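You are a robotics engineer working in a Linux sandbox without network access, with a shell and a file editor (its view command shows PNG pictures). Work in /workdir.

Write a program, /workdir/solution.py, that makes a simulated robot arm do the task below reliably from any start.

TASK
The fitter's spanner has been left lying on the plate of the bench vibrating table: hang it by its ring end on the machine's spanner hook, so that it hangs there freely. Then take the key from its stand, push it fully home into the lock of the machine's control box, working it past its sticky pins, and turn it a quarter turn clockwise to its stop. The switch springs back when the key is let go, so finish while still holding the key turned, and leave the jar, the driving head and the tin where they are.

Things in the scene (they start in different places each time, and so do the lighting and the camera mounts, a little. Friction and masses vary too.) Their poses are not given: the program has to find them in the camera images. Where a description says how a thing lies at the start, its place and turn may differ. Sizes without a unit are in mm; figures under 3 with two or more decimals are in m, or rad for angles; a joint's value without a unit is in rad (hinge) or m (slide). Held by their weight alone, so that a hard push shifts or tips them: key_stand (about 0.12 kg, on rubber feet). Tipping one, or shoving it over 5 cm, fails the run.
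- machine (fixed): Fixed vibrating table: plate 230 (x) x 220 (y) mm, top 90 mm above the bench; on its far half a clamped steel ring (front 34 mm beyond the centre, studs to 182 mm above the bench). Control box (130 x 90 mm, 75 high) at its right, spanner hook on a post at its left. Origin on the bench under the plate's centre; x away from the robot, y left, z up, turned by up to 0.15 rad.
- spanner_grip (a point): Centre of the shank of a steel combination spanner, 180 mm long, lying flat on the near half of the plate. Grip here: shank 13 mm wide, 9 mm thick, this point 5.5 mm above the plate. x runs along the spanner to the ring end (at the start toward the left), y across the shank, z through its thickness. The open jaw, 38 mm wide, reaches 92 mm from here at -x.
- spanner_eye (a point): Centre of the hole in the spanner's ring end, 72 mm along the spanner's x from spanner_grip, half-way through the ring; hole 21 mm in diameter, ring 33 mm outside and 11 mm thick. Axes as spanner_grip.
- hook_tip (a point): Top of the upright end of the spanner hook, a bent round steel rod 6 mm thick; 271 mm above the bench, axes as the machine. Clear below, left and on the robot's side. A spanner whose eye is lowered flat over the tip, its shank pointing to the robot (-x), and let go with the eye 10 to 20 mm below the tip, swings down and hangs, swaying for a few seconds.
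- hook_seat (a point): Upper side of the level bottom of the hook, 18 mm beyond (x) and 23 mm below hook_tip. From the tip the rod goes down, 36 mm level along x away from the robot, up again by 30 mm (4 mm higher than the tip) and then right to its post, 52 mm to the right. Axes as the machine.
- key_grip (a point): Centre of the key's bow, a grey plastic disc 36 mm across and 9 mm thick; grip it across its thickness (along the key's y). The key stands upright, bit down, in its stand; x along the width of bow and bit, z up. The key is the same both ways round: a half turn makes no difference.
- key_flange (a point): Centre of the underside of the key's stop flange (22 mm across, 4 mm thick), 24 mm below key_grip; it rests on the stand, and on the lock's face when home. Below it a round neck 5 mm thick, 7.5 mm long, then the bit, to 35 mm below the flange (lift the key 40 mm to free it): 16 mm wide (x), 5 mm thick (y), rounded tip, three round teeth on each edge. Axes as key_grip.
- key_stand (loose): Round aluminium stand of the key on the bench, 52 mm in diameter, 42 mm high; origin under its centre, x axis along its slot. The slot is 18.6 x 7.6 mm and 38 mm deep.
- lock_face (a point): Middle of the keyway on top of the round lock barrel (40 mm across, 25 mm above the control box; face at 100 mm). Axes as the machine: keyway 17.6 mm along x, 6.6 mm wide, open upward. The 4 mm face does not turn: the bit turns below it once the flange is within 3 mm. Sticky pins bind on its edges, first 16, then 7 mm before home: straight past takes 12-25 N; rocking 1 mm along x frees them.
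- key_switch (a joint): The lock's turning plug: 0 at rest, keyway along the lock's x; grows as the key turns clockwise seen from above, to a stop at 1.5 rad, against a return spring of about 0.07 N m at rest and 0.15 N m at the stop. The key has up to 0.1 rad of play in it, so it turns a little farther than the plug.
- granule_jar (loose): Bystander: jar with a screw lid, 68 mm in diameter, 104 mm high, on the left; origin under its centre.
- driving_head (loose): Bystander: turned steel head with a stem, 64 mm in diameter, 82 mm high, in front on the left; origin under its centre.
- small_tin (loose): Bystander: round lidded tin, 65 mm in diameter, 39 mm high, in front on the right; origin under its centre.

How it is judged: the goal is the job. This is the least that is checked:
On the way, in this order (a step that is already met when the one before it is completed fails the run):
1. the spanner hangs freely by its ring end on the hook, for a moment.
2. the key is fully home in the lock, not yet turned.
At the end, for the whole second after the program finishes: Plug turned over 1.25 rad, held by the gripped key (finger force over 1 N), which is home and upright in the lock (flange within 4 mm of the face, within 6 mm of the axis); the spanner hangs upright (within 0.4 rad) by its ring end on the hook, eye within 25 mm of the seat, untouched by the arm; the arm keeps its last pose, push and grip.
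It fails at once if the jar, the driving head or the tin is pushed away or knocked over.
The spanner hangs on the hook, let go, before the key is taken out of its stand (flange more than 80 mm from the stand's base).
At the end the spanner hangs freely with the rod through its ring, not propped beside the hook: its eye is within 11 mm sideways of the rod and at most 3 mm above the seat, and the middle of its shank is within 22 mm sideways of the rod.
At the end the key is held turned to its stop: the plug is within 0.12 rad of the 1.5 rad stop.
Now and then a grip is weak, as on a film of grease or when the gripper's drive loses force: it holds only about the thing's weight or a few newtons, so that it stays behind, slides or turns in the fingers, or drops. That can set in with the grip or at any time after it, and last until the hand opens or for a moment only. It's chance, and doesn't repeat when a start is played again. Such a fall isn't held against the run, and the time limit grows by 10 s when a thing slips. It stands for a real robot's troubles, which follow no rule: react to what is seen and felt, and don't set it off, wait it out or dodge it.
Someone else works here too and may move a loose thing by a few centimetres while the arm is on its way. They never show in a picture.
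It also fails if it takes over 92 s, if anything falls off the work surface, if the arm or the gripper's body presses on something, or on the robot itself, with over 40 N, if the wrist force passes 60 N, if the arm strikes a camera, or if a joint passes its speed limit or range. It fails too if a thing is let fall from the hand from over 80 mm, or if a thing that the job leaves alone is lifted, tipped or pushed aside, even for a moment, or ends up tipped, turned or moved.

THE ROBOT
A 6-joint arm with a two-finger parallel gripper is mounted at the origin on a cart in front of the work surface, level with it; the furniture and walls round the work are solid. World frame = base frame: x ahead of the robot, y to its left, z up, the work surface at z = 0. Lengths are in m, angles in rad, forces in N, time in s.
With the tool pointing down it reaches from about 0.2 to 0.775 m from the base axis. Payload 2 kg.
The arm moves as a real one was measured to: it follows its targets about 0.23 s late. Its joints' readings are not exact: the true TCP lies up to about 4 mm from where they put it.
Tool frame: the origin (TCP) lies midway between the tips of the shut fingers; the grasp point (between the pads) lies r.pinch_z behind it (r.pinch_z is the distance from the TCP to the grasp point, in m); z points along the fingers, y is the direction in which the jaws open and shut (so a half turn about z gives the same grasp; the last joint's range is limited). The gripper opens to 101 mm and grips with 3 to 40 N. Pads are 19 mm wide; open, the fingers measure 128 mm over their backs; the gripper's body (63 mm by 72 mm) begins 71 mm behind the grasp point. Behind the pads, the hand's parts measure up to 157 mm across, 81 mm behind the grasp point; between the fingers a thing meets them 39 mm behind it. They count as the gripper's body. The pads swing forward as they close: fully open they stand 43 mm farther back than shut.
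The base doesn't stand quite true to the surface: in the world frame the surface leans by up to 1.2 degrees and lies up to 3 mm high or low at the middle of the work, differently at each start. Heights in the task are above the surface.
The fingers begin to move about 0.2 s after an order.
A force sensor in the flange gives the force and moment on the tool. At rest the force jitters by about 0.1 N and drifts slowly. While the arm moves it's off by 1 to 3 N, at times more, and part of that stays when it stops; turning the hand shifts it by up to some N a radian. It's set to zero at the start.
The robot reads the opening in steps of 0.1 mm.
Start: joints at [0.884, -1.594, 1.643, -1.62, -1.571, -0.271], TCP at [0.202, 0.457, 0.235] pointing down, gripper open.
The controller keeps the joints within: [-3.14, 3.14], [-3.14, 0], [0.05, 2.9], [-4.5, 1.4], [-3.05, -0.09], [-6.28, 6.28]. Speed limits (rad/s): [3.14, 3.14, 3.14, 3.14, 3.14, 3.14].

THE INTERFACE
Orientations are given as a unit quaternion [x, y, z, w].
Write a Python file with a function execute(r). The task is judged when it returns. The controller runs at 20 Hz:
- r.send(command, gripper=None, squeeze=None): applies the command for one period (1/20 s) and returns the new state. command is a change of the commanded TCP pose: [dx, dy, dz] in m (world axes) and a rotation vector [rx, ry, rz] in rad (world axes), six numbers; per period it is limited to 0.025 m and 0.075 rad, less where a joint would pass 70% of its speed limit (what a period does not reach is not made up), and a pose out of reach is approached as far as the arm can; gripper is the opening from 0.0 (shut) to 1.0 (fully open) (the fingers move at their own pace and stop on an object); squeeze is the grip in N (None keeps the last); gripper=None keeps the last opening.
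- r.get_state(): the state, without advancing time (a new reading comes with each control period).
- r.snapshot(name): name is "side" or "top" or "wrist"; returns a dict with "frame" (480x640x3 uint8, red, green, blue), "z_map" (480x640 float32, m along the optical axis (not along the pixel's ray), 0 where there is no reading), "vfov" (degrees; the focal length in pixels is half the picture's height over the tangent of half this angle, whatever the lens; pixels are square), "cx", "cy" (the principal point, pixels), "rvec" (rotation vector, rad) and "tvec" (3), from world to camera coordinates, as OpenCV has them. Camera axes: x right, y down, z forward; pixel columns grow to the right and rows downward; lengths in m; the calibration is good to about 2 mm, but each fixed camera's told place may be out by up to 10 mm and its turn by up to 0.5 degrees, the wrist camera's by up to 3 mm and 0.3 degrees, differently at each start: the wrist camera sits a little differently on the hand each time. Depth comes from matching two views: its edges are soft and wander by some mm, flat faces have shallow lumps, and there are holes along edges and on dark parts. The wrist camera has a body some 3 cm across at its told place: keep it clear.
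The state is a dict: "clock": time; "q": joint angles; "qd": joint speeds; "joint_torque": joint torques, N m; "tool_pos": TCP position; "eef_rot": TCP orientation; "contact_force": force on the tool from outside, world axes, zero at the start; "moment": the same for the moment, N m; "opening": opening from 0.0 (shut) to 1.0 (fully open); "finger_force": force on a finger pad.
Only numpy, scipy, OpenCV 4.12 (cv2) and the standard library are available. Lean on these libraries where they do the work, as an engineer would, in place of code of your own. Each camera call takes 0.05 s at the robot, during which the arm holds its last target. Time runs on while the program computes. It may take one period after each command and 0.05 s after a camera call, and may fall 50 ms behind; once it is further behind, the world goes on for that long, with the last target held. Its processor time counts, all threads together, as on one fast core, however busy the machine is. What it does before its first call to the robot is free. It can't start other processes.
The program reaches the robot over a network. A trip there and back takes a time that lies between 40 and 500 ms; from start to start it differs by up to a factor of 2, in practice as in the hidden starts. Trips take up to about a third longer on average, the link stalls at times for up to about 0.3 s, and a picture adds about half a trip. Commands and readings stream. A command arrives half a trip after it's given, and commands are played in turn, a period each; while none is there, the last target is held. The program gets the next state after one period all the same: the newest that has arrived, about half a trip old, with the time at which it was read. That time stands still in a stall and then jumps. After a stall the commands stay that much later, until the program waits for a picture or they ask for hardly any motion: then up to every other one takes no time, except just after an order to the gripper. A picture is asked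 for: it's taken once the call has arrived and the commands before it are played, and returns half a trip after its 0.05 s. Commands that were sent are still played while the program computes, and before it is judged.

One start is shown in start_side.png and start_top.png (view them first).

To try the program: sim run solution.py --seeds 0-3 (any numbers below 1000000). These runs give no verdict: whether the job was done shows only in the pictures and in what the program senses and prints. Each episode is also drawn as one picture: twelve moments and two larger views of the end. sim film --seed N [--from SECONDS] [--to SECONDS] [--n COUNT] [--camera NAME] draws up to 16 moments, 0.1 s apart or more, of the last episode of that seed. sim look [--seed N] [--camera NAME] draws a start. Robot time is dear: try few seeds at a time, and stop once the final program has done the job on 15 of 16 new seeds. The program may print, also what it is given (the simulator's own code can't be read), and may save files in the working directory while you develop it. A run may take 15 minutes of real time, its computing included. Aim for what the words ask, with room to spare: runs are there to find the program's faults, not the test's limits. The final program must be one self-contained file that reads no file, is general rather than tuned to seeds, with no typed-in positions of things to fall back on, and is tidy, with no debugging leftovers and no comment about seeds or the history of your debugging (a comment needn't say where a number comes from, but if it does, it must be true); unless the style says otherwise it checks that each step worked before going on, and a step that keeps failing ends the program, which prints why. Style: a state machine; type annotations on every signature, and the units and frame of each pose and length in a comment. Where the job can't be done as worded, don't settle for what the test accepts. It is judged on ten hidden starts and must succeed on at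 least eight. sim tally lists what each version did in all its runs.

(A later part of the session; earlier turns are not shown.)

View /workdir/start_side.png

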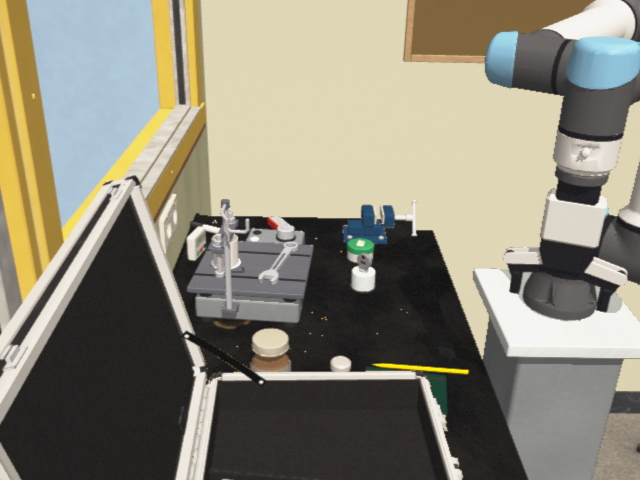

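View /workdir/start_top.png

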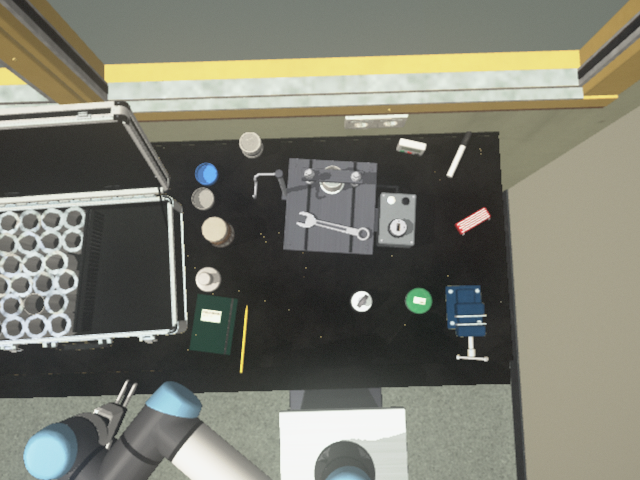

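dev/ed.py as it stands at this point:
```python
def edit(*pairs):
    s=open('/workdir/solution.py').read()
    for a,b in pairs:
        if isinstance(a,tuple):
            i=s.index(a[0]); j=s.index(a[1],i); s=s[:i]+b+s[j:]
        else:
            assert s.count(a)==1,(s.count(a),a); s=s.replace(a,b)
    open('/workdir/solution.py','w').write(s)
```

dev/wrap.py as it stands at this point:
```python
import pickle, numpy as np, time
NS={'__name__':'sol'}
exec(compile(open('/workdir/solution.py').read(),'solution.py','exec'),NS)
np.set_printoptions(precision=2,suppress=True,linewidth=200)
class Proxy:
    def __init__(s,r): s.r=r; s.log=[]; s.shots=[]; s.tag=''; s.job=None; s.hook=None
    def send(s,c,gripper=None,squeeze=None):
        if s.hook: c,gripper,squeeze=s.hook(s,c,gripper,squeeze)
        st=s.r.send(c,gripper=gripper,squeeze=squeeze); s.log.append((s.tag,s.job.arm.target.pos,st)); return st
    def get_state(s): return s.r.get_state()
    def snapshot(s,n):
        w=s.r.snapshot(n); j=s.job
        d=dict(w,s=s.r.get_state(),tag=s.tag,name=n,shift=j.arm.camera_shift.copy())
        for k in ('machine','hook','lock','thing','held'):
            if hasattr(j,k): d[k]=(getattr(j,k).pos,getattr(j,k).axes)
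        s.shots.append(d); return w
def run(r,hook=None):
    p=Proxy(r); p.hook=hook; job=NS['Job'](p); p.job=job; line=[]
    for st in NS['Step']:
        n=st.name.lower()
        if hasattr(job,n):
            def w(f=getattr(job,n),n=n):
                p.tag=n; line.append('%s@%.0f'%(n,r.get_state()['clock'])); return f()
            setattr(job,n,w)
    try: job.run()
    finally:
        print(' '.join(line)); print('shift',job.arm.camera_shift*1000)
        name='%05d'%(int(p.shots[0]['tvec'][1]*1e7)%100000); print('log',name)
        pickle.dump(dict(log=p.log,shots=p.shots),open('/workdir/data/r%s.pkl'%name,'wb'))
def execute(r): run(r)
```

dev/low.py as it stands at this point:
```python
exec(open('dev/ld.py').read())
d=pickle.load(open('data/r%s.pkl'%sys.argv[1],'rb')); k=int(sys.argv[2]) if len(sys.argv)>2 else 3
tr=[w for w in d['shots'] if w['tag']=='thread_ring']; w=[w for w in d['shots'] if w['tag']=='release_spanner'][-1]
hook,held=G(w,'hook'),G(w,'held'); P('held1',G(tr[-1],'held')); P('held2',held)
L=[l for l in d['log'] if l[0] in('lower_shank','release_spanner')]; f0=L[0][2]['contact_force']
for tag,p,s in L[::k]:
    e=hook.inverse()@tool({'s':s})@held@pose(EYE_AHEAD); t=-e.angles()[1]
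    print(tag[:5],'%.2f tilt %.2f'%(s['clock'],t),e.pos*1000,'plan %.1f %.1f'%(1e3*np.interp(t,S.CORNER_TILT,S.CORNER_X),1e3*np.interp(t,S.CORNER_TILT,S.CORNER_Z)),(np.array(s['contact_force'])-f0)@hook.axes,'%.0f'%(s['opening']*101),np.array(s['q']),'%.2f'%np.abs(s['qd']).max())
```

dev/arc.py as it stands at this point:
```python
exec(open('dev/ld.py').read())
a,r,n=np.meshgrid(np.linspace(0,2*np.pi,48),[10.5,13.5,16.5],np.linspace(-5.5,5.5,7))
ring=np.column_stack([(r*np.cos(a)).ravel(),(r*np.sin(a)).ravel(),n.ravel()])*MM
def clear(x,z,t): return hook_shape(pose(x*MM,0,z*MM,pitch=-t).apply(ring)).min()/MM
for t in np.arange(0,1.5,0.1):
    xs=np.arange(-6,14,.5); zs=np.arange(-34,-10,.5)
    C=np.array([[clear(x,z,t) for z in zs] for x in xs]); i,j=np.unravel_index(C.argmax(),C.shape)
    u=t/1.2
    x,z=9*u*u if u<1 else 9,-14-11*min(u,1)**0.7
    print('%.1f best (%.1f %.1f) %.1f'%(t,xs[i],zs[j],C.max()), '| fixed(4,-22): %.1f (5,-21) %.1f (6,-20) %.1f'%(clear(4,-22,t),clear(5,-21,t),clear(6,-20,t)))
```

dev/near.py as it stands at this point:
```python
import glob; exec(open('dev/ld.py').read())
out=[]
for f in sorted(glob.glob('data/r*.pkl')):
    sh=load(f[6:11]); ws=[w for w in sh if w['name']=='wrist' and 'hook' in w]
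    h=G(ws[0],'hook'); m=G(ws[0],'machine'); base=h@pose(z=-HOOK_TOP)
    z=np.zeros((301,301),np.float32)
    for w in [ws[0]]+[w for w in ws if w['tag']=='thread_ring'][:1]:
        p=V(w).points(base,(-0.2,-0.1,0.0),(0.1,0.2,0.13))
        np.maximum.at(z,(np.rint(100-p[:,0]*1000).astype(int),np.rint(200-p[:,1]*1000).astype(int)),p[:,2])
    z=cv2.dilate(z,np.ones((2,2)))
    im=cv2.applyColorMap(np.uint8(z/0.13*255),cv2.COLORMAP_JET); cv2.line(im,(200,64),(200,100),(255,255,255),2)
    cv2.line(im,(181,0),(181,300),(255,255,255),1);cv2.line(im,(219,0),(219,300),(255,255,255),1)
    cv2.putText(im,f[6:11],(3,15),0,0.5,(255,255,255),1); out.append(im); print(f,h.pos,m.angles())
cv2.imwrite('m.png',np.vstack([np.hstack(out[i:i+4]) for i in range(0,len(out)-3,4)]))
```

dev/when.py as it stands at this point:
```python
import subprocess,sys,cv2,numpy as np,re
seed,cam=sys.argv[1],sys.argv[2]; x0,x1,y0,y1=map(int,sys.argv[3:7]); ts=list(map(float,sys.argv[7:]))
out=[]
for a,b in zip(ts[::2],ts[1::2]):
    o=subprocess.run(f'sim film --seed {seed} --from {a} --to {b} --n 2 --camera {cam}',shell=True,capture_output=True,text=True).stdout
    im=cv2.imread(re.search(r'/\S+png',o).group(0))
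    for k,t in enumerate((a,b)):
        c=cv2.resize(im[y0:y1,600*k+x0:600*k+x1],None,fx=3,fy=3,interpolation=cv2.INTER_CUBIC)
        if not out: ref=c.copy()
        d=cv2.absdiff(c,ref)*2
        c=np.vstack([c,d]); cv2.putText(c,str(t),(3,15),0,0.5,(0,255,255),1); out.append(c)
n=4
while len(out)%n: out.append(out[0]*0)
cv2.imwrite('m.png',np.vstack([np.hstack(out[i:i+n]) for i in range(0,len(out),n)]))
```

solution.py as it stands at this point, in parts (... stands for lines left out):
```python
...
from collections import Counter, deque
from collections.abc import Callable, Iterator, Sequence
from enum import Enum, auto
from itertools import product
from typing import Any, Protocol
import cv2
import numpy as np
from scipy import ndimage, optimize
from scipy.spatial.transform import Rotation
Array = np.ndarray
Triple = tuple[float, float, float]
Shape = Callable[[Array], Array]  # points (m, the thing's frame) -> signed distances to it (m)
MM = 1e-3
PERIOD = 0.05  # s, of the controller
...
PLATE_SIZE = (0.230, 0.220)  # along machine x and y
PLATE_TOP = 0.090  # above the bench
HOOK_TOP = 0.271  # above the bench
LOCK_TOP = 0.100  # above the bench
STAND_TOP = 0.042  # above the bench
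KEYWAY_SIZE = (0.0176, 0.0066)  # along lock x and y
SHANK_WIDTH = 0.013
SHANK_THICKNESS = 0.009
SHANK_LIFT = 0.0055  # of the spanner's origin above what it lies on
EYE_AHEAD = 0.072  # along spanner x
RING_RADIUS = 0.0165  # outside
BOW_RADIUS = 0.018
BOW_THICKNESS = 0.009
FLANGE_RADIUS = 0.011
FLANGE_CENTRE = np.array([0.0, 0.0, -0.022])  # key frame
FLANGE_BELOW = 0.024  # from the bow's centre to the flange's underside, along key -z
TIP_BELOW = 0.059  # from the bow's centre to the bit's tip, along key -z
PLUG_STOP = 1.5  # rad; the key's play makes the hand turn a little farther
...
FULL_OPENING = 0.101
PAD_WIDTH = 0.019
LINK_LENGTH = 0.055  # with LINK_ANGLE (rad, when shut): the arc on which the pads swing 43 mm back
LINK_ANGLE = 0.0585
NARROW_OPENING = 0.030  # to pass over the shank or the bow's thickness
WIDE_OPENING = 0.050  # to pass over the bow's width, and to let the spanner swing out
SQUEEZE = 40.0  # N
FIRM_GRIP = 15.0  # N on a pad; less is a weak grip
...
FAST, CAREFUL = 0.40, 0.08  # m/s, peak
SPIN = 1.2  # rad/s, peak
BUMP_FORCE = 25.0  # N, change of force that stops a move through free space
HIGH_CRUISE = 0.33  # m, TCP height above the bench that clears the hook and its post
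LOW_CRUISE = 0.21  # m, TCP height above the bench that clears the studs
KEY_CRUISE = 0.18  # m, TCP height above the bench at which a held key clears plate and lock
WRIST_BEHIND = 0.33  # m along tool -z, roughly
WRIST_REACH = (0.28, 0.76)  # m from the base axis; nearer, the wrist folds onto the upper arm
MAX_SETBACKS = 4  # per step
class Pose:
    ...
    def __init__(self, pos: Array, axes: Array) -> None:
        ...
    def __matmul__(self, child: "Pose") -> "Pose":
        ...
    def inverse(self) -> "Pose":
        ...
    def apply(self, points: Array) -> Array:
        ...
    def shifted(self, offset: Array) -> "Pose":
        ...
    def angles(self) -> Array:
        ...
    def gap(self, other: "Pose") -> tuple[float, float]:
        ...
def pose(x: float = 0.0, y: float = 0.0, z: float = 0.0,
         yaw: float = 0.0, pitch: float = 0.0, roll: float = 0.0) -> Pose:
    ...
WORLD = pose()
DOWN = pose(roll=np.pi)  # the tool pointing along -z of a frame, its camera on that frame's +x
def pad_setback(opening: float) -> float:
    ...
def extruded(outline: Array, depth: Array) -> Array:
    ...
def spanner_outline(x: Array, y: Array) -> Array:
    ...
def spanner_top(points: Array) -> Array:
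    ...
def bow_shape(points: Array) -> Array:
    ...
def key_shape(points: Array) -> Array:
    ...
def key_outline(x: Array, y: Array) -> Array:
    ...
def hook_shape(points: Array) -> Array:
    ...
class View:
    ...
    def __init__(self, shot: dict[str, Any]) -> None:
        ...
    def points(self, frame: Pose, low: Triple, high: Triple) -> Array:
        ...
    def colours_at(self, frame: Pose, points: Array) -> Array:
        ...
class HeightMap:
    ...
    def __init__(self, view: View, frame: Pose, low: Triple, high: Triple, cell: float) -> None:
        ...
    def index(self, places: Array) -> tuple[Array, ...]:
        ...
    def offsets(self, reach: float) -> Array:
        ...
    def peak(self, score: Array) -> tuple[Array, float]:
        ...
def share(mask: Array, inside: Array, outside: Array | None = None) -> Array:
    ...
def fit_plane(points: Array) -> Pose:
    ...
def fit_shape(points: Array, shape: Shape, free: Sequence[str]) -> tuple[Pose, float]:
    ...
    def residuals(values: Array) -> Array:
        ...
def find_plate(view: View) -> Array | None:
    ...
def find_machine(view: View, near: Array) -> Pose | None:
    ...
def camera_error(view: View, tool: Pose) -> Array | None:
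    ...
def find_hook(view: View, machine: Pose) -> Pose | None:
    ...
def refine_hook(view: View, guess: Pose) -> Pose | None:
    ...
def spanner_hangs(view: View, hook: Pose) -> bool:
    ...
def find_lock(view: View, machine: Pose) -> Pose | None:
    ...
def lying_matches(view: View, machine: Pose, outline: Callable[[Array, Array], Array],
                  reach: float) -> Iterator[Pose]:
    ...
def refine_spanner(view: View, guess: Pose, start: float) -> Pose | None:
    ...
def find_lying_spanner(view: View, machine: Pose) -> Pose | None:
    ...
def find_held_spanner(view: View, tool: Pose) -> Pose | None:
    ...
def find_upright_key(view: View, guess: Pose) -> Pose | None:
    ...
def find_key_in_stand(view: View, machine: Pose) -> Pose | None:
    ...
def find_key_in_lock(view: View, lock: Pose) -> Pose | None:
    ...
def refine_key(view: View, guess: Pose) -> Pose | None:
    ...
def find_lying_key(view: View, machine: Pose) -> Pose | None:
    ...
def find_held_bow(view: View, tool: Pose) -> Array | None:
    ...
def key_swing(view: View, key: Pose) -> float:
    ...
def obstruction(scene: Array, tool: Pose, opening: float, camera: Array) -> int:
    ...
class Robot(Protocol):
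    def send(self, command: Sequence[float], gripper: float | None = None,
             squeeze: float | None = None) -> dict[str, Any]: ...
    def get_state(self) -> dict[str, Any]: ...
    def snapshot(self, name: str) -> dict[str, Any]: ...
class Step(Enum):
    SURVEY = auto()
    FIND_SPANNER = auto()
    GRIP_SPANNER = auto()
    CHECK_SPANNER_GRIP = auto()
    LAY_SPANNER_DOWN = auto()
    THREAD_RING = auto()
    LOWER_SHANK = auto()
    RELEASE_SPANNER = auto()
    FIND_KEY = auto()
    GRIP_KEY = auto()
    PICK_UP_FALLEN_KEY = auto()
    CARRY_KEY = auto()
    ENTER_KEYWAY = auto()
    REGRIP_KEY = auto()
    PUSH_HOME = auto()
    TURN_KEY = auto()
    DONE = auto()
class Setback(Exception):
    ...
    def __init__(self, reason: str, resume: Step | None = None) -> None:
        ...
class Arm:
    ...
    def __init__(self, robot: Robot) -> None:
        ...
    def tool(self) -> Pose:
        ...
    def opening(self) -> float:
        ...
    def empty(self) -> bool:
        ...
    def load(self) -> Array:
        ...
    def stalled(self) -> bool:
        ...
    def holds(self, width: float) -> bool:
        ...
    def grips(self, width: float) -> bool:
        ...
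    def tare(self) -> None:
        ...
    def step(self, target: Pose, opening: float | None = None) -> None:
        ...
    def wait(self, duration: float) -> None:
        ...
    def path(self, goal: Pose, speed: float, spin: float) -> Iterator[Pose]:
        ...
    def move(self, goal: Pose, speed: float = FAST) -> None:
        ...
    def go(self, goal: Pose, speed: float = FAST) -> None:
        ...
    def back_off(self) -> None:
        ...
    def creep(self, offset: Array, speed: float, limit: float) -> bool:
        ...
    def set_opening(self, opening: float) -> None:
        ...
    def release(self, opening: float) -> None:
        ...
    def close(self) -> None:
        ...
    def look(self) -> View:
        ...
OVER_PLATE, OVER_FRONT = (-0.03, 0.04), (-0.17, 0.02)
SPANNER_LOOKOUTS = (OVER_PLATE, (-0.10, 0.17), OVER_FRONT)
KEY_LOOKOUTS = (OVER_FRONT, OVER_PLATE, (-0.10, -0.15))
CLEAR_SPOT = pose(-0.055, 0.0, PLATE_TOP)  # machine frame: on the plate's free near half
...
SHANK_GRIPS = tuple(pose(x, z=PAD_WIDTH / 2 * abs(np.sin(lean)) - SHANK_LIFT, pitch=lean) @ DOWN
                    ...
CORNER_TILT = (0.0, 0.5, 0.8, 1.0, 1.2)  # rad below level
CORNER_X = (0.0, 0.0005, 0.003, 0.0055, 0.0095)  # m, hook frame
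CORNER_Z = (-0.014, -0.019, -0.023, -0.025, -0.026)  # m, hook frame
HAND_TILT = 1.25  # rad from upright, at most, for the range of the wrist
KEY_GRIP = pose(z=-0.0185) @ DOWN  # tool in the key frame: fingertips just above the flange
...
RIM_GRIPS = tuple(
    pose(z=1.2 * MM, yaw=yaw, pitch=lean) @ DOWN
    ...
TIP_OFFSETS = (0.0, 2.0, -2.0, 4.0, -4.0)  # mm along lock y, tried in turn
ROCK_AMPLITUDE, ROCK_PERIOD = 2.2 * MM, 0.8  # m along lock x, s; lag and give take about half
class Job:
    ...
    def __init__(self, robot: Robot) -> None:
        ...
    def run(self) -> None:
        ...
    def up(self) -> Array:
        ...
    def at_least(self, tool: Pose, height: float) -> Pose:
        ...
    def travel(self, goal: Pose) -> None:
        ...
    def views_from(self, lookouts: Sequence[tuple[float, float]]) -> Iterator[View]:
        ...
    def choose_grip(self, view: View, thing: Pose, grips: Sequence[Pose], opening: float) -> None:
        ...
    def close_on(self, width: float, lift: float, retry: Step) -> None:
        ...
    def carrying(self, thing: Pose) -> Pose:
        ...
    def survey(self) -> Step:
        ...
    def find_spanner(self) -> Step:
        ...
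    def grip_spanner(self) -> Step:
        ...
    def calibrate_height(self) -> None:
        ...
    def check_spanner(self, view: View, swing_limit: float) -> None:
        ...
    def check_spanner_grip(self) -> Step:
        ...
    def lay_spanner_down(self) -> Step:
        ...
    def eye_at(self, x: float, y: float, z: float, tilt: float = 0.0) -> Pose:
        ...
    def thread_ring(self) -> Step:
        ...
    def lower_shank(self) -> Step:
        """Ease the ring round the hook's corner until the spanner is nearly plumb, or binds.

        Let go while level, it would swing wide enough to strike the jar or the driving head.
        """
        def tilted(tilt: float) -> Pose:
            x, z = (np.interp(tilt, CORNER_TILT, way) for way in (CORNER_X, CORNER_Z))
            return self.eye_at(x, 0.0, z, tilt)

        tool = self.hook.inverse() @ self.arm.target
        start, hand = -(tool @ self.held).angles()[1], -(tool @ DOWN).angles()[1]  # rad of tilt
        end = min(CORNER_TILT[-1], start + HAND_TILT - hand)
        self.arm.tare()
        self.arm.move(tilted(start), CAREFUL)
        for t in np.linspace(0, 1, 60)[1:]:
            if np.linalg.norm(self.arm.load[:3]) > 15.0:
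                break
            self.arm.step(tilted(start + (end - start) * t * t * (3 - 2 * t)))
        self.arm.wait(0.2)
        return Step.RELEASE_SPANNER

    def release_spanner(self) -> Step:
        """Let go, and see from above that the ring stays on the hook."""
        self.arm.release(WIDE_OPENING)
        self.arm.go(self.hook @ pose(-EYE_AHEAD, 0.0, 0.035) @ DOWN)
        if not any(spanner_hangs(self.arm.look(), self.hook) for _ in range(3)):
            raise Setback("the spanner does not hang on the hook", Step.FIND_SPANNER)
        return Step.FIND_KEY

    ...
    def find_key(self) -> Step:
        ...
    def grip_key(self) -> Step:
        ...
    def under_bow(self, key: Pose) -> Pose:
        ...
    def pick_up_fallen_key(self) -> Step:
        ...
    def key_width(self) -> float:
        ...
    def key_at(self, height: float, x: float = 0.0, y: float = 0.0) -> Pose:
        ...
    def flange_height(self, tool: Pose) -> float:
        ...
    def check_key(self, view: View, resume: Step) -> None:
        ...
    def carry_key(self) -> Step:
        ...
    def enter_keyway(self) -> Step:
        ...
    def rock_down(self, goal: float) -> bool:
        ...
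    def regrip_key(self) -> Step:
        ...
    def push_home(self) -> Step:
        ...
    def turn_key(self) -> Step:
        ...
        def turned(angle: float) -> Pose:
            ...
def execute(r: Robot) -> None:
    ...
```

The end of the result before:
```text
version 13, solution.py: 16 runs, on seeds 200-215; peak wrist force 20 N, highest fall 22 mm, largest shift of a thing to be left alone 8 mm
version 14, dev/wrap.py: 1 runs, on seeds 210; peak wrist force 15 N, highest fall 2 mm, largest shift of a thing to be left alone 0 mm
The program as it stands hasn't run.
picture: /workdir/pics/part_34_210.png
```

```bash
cd /workdir && python3 - <<'E'
import sys; sys.path.insert(0,'dev')
from ed import edit
edit(
('''            if np.linalg.norm(self.arm.load[:3]) > 15.0:
                break
''','''            if np.linalg.norm(self.arm.load[:3]) > 15.0:
                raise Setback("the ring binds on the hook", Step.RELEASE_SPANNER)
            if not self.arm.holds(SHANK_WIDTH):
                raise Setback("the spanner has slipped from the fingers", Step.RELEASE_SPANNER)
'''),
("until the spanner is nearly plumb, or binds.","until the spanner is nearly plumb."),
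("self.arm.go(self.hook @ pose(-EYE_AHEAD, 0.0, 0.035) @ DOWN)","self.arm.go(self.hook @ pose(-EYE_AHEAD, 0.0, 0.035) @ DOWN, CAREFUL)"),
)
E
for s in 200 214; do sim run dev/wrap.py --seeds $s; done; sim tally | tail -2
```

```text
seed 200: ran (57.98 s, 0.3 s of it while the program computed)
  peaks (forces smoothed over 0.04 s; joint_speed as a share of its limit): {'wrist_N': 14.11, 'joint_speed': 0.44}
  printed:
    36.0 s, GRIP_KEY: the grip is weak
    Done: the spanner hangs on the hook and the key is held at its stop.
    survey@0 find_spanner@3 grip_spanner@5 check_spanner_grip@13 thread_ring@14 lower_shank@20 release_spanner@24 find_key@28 grip_key@30 grip_key@36 carry_key@39 enter_keyway@42 push_home@45 turn_key@51
    shift [-0.89  0.01 -0.85]
    log 29528
seed 200 drawn, picture: /workdir/pics/film_44_200.png
1 run
seed 214: ran (51.56 s, 0.24 s of it while the program computed)
  peaks (forces smoothed over 0.04 s; joint_speed as a share of its limit): {'wrist_N': 14.92, 'joint_speed': 0.47}
  printed:
    Done: the spanner hangs on the hook and the key is held at its stop.
    survey@0 find_spanner@3 grip_spanner@5 check_spanner_grip@12 thread_ring@13 lower_shank@19 release_spanner@22 find_key@26 grip_key@28 carry_key@33 enter_keyway@36 push_home@39 turn_key@45
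    shift [-1.32 -1.11 -0.76]
    log 96385
seed 214 drawn, picture: /workdir/pics/film_45_214.png
1 run
version 14, dev/wrap.py: 3 runs, on seeds 200,210,214; peak wrist force 15 N, highest fall 2 mm, largest shift of a thing to be left alone 1 mm
The program as it stands hasn't run.
```

```bash
cd /workdir && python3 dev/low.py 29528 5 | cut -c1-110 | head -24; python3 dev/low.py 96385 5 | cut -c1-110| head -20; sed -i "s#sorted(glob.glob('data/r\*.pkl'))#['data/r%s.pkl'%n for n in sys.argv[1:]]#" dev/near.py; python3 dev/near.py 29528 96385 75106 25296; sim film --seed 200 --from 23 --to 26 --n 16 --camera side
```

View /workdir/m.png

```text
held1 (array([-0.02, -0.19, -5.27]), array([  0.2 ,  -0.99, 314.16]))
held2 (array([-0.07, -0.09, -5.59]), array([  0.18,  -1.1 , 314.16]))
lower 20.40 tilt -0.00 [ -0.15  -0.1  -13.89] plan 0.0 -14.0 [0. 0. 0.] 13 [ 0.14 -1.33  1.31 -1.58 -1.58  0.2
lower 20.65 tilt -0.00 [ -0.12  -0.03 -14.08] plan 0.0 -14.0 [-0.03 -0.42 -0.12] 13 [ 0.14 -1.33  1.31 -1.58 -
lower 20.90 tilt 0.01 [  0.04  -0.04 -14.39] plan 0.0 -14.1 [ 0.58 -1.14  0.05] 13 [ 0.14 -1.34  1.33 -1.6  -1
lower 21.15 tilt 0.07 [  0.26   0.01 -15.  ] plan 0.1 -14.7 [ 0.74 -0.02  0.15] 13 [ 0.15 -1.38  1.4  -1.69 -1
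lower 21.40 tilt 0.16 [  0.64   0.11 -16.01] plan 0.2 -15.6 [-0.15 -0.48  0.63] 13 [ 0.16 -1.43  1.51 -1.84 -1
lower 21.65 tilt 0.27 [  1.12   0.24 -17.42] plan 0.3 -16.7 [1.23 0.11 0.6 ] 13 [ 0.18 -1.49  1.66 -2.03 -1.66
lower 21.90 tilt 0.41 [  1.7    0.41 -19.08] plan 0.4 -18.1 [ 1.32 -0.25 -1.04] 13 [ 0.21 -1.53  1.81 -2.27 -1
lower 22.15 tilt 0.56 [  2.72   0.59 -21.  ] plan 1.0 -19.8 [2.63 0.32 0.04] 13 [ 0.23 -1.55  1.95 -2.54 -1.75
lower 22.40 tilt 0.71 [  4.23   0.78 -23.08] plan 2.2 -21.8 [ 1.06 -0.35  0.25] 13 [ 0.25 -1.53  2.08 -2.83 -1
lower 22.65 tilt 0.85 [  5.73   0.84 -24.67] plan 3.6 -23.5 [ 2.52 -0.47  0.71] 13 [ 0.27 -1.46  2.17 -3.13 -1
lower 22.90 tilt 0.98 [  7.08   0.74 -25.63] plan 5.3 -24.8 [ 1.61 -0.64  0.27] 13 [ 0.29 -1.37  2.23 -3.41 -1
lower 23.15 tilt 1.09 [  8.41   0.52 -26.04] plan 7.2 -25.4 [ 2.45 -0.04  0.09] 13 [ 0.3  -1.27  2.26 -3.65 -1
lower 23.40 tilt 1.16 [  9.26   0.26 -26.37] plan 8.7 -25.8 [2.63 0.15 1.75] 13 [ 0.3  -1.19  2.26 -3.8  -1.94
relea 23.65 tilt 1.19 [  9.49   0.08 -26.48] plan 9.3 -26.0 [ 2.25 -0.22  1.71] 13 [ 0.3  -1.15  2.26 -3.87 -1
relea 23.90 tilt 1.20 [  9.49   0.02 -26.45] plan 9.5 -26.0 [ 1.73 -0.36  1.83] 15 [ 0.3  -1.14  2.26 -3.89 -1
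relea 24.15 tilt 1.20 [  9.49  -0.   -26.02] plan 9.5 -26.0 [ 2.45 -0.3   3.69] 46 [ 0.3  -1.14  2.26 -3.89 -1
relea 24.40 tilt 1.20 [  9.5  -0.  -26. ] plan 9.5 -26.0 [ 2.56 -0.1   3.77] 50 [ 0.3  -1.14  2.26 -3.89 -1.95
relea 24.65 tilt 1.19 [  9.77   0.02 -25.28] plan 9.3 -25.9 [ 3.01 -0.06  2.75] 50 [ 0.3  -1.16  2.26 -3.86 -1
relea 24.90 tilt 1.14 [ 11.15   0.22 -20.97] plan 8.2 -25.7 [ 2.27 -0.97  2.31] 50 [ 0.3  -1.22  2.25 -3.74 -1
relea 25.15 tilt 1.04 [ 13.53   0.59 -13.52] plan 6.3 -25.2 [2.98 0.13 2.83] 50 [ 0.29 -1.33  2.23 -3.5  -1.91
relea 25.38 tilt 0.92 [15.82  0.92 -5.47] plan 4.6 -24.2 [ 1.59 -1.03  2.82] 50 [ 0.28 -1.44  2.17 -3.23 -1.88
relea 25.65 tilt 0.78 [16.91  0.76  4.87] plan 2.8 -22.7 [2.72 0.95 2.55] 50 [ 0.25 -1.52  2.06 -2.88 -1.83  0
held1 (array([-0.05,  0.02, -4.63]), array([   1.06,    0.84, -314.15]))
held2 (array([-0.03,  0.47, -5.05]), array([   0.47,    0.47, -314.16]))
lower 18.87 tilt -0.00 [ -0.04  -0.02 -13.9 ] plan 0.0 -14.0 [0. 0. 0.] 13 [ 0.05 -1.48  1.48 -1.57 -1.56 -0.0
lower 19.12 tilt -0.00 [ -0.04  -0.02 -14.07] plan 0.0 -14.0 [-0.09  0.36  0.2 ] 13 [ 0.05 -1.48  1.48 -1.57 -
lower 19.37 tilt 0.01 [  0.06  -0.05 -14.32] plan 0.0 -14.1 [ 0.02  0.5  -0.21] 13 [ 0.05 -1.5   1.5  -1.6  -1
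lower 19.62 tilt 0.07 [  0.25  -0.03 -14.91] plan 0.1 -14.7 [ 0.04 -0.01  0.6 ] 13 [ 0.05 -1.54  1.57 -1.68 -1
lower 19.87 tilt 0.16 [  0.58  -0.04 -15.91] plan 0.2 -15.6 [-0.35  0.43  0.34] 13 [ 0.05 -1.6   1.69 -1.82 -1
lower 20.12 tilt 0.28 [  1.05  -0.05 -17.26] plan 0.3 -16.8 [-0.76 -1.38 -0.09] 13 [ 0.04 -1.67  1.83 -2.01 -1
lower 20.37 tilt 0.42 [  1.63  -0.08 -18.9 ] plan 0.4 -18.2 [-0.11 -0.59  0.57] 13 [ 0.04 -1.74  1.99 -2.25 -1
lower 20.62 tilt 0.56 [  2.86  -0.13 -20.94] plan 1.0 -19.9 [-0.46  0.06 -0.89] 13 [ 0.03 -1.77  2.15 -2.51 -1
lower 20.87 tilt 0.72 [  4.5   -0.17 -23.22] plan 2.3 -21.9 [ 0.76 -0.45 -0.19] 13 [ 0.03 -1.77  2.29 -2.82 -1
lower 21.12 tilt 0.86 [  6.14  -0.2  -24.96] plan 3.7 -23.6 [ 0.09 -0.32 -2.11] 13 [ 0.02 -1.7   2.41 -3.14 -1
lower 21.37 tilt 0.99 [  7.54  -0.19 -25.96] plan 5.3 -24.9 [-1.2   0.34 -1.37] 13 [ 0.02 -1.6   2.49 -3.46 -1
lower 21.62 tilt 1.09 [  8.76  -0.15 -26.24] plan 7.3 -25.5 [ 0.03 -0.21 -1.24] 13 [ 0.02 -1.47  2.53 -3.73 -1
lower 21.87 tilt 1.16 [  9.45  -0.09 -26.4 ] plan 8.8 -25.8 [-0.38 -0.3  -0.59] 13 [ 0.02 -1.37  2.54 -3.91 -1
relea 22.12 tilt 1.19 [  9.54  -0.04 -26.51] plan 9.4 -26.0 [-0.35 -0.14 -1.22] 13 [ 0.02 -1.32  2.54 -3.99 -1
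relea 22.37 tilt 1.20 [  9.5   -0.01 -26.3 ] plan 9.5 -26.0 [-0.67 -0.2   0.27] 17 [ 0.02 -1.31  2.54 -4.01 -1
relea 22.62 tilt 1.20 [  9.5   -0.   -26.01] plan 9.5 -26.0 [-0.84  0.18  0.63] 48 [ 0.02 -1.31  2.54 -4.01 -1
relea 22.87 tilt 1.20 [  9.51  -0.01 -26.02] plan 9.5 -26.0 [-0.69 -0.19  0.75] 50 [ 0.02 -1.31  2.54 -4.01 -1
relea 23.12 tilt 1.18 [ 10.04  -0.04 -24.57] plan 9.1 -25.9 [-1.33  0.23 -0.11] 50 [ 0.02 -1.35  2.54 -3.95 -1
data/r29528.pkl [0.65 0.21 0.28] [-0.1  -0.02  0.  ]
data/r96385.pkl [0.59 0.17 0.27] [ 0.11 -0.01  0.01]
data/r75106.pkl [0.64 0.21 0.27] [ 0.05 -0.   -0.01]
data/r25296.pkl [0.62 0.24 0.27] [ 0.08  0.01 -0.  ]
picture: /workdir/pics/part_35_200.png
```

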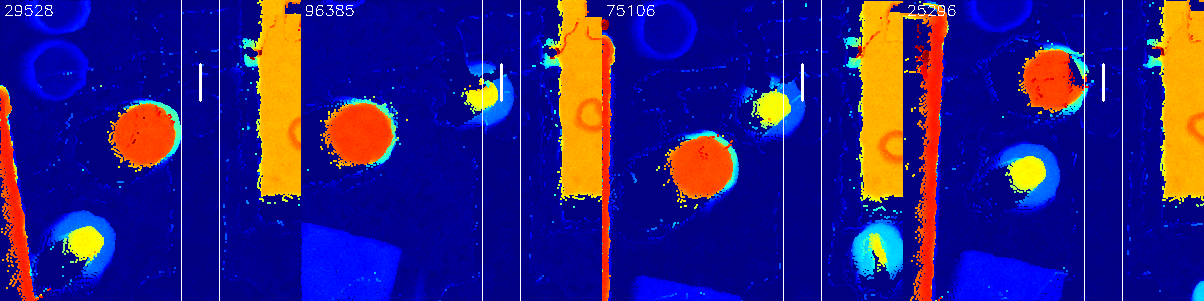

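```bash
cd /workdir && cat > dev/zoom.py <<'E'
import subprocess,sys,cv2,numpy as np,re
seed,cam=sys.argv[1],sys.argv[2]; x0,x1,y0,y1=map(int,sys.argv[3:7]); ts=list(map(float,sys.argv[7:]))
out=[]
for a,b in zip(ts[::2],ts[1::2]):
    o=subprocess.run(f'sim film --seed {seed} --from {a} --to {b} --n 2 --camera {cam}',shell=True,capture_output=True,text=True).stdout
    im=cv2.imread(re.search(r'/\S+png',o).group(0))
    for k,t in enumerate((a,b)):
        c=cv2.resize(im[y0:y1,600*k+x0:600*k+x1],None,fx=2.5,fy=2.5,interpolation=cv2.INTER_CUBIC)
        cv2.putText(c,str(t),(3,15),0,0.5,(0,255,255),1); out.append(c)
n=6
while len(out)%n: out.append(out[0]*0)
cv2.imwrite('m.png',np.vstack([np.hstack(out[i:i+n]) for i in range(0,len(out),n)]))
E
python3 dev/zoom.py 214 side 210 320 190 370 22.2 22.4 22.5 22.6 22.7 22.9 23.1 23.4 24 26 30 51
```

View /workdir/m.png

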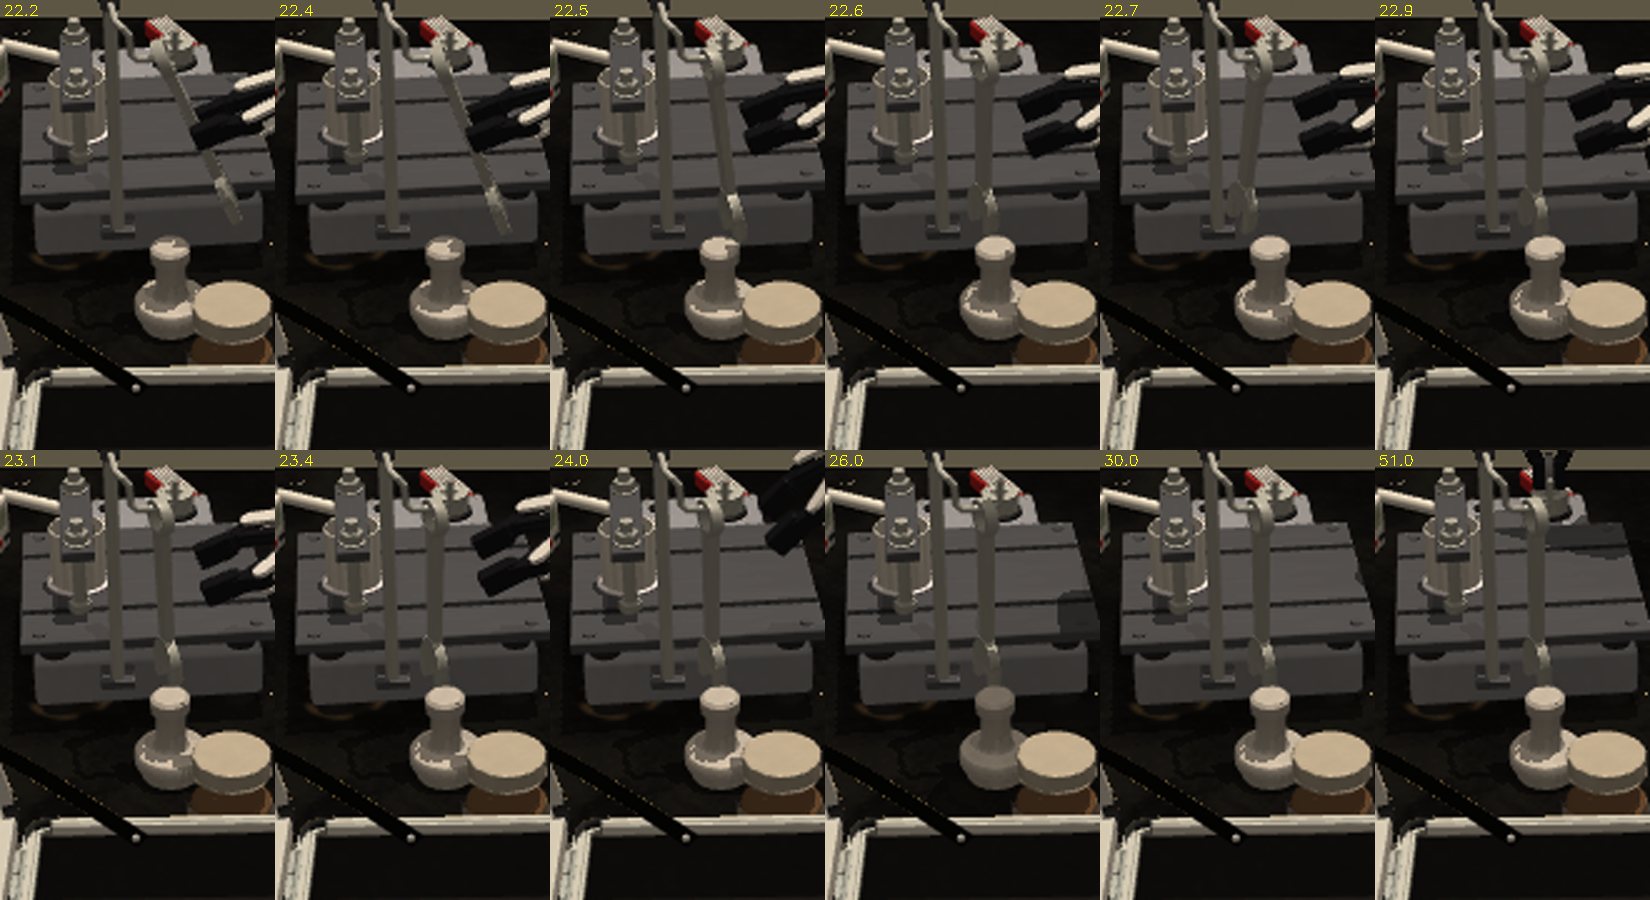

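```bash
cd /workdir && cat > dev/arc.py <<'E'
exec(open('dev/ld.py').read())
a,r,n=np.meshgrid(np.linspace(0,2*np.pi,72),[10.5,13.5,16.5],np.linspace(-5.5,5.5,7))
ring=np.column_stack([(r*np.cos(a)).ravel(),(r*np.sin(a)).ravel(),n.ravel()])*MM
for Y in (0,0.2,0.4,0.6):
    print(Y,np.array([hook_shape(pose(np.interp(t,S.CORNER_TILT,S.CORNER_X),0,np.interp(t,S.CORNER_TILT,S.CORNER_Z),yaw=Y*t/1.2,pitch=-t).apply(ring)).min()/MM for t in np.arange(0,1.21,0.1)]))
E
python3 dev/arc.py
cat > dev/looks.py <<'E'
import subprocess,sys,cv2,numpy as np,re
out=[]
for s in range(int(sys.argv[1]),int(sys.argv[2])):
    o=subprocess.run(f'sim look --seed {s} --camera top',shell=True,capture_output=True,text=True).stdout
    im=cv2.imread(re.search(r'/\S+png',o).group(0)); k=im.shape[1]/600
    c=cv2.resize(im[int(130*k):int(250*k),int(180*k):int(290*k)],(198,216),interpolation=cv2.INTER_CUBIC)
    cv2.putText(c,str(s),(3,15),0,0.5,(0,255,255),1); out.append(c)
cv2.imwrite('m.png',np.vstack([np.hstack(out[i:i+8]) for i in range(0,len(out),8)]))
E
python3 dev/looks.py 200 248
```

View /workdir/m.png

```text
0 [3.5  3.58 3.7  3.85 4.02 3.72 3.21 3.06 3.27 3.3  3.55 3.73 4.79]
0.2 [3.5  3.58 3.71 3.85 4.01 3.72 3.21 3.06 3.26 3.28 3.45 3.53 4.35]
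0.4 [3.5  3.59 3.69 3.84 3.96 3.72 3.22 3.07 3.16 3.06 2.89 3.01 3.2 ]
0.6 [3.5  3.58 3.69 3.8  3.89 3.73 3.24 3.07 2.53 2.21 1.83 1.74 1.57]
```

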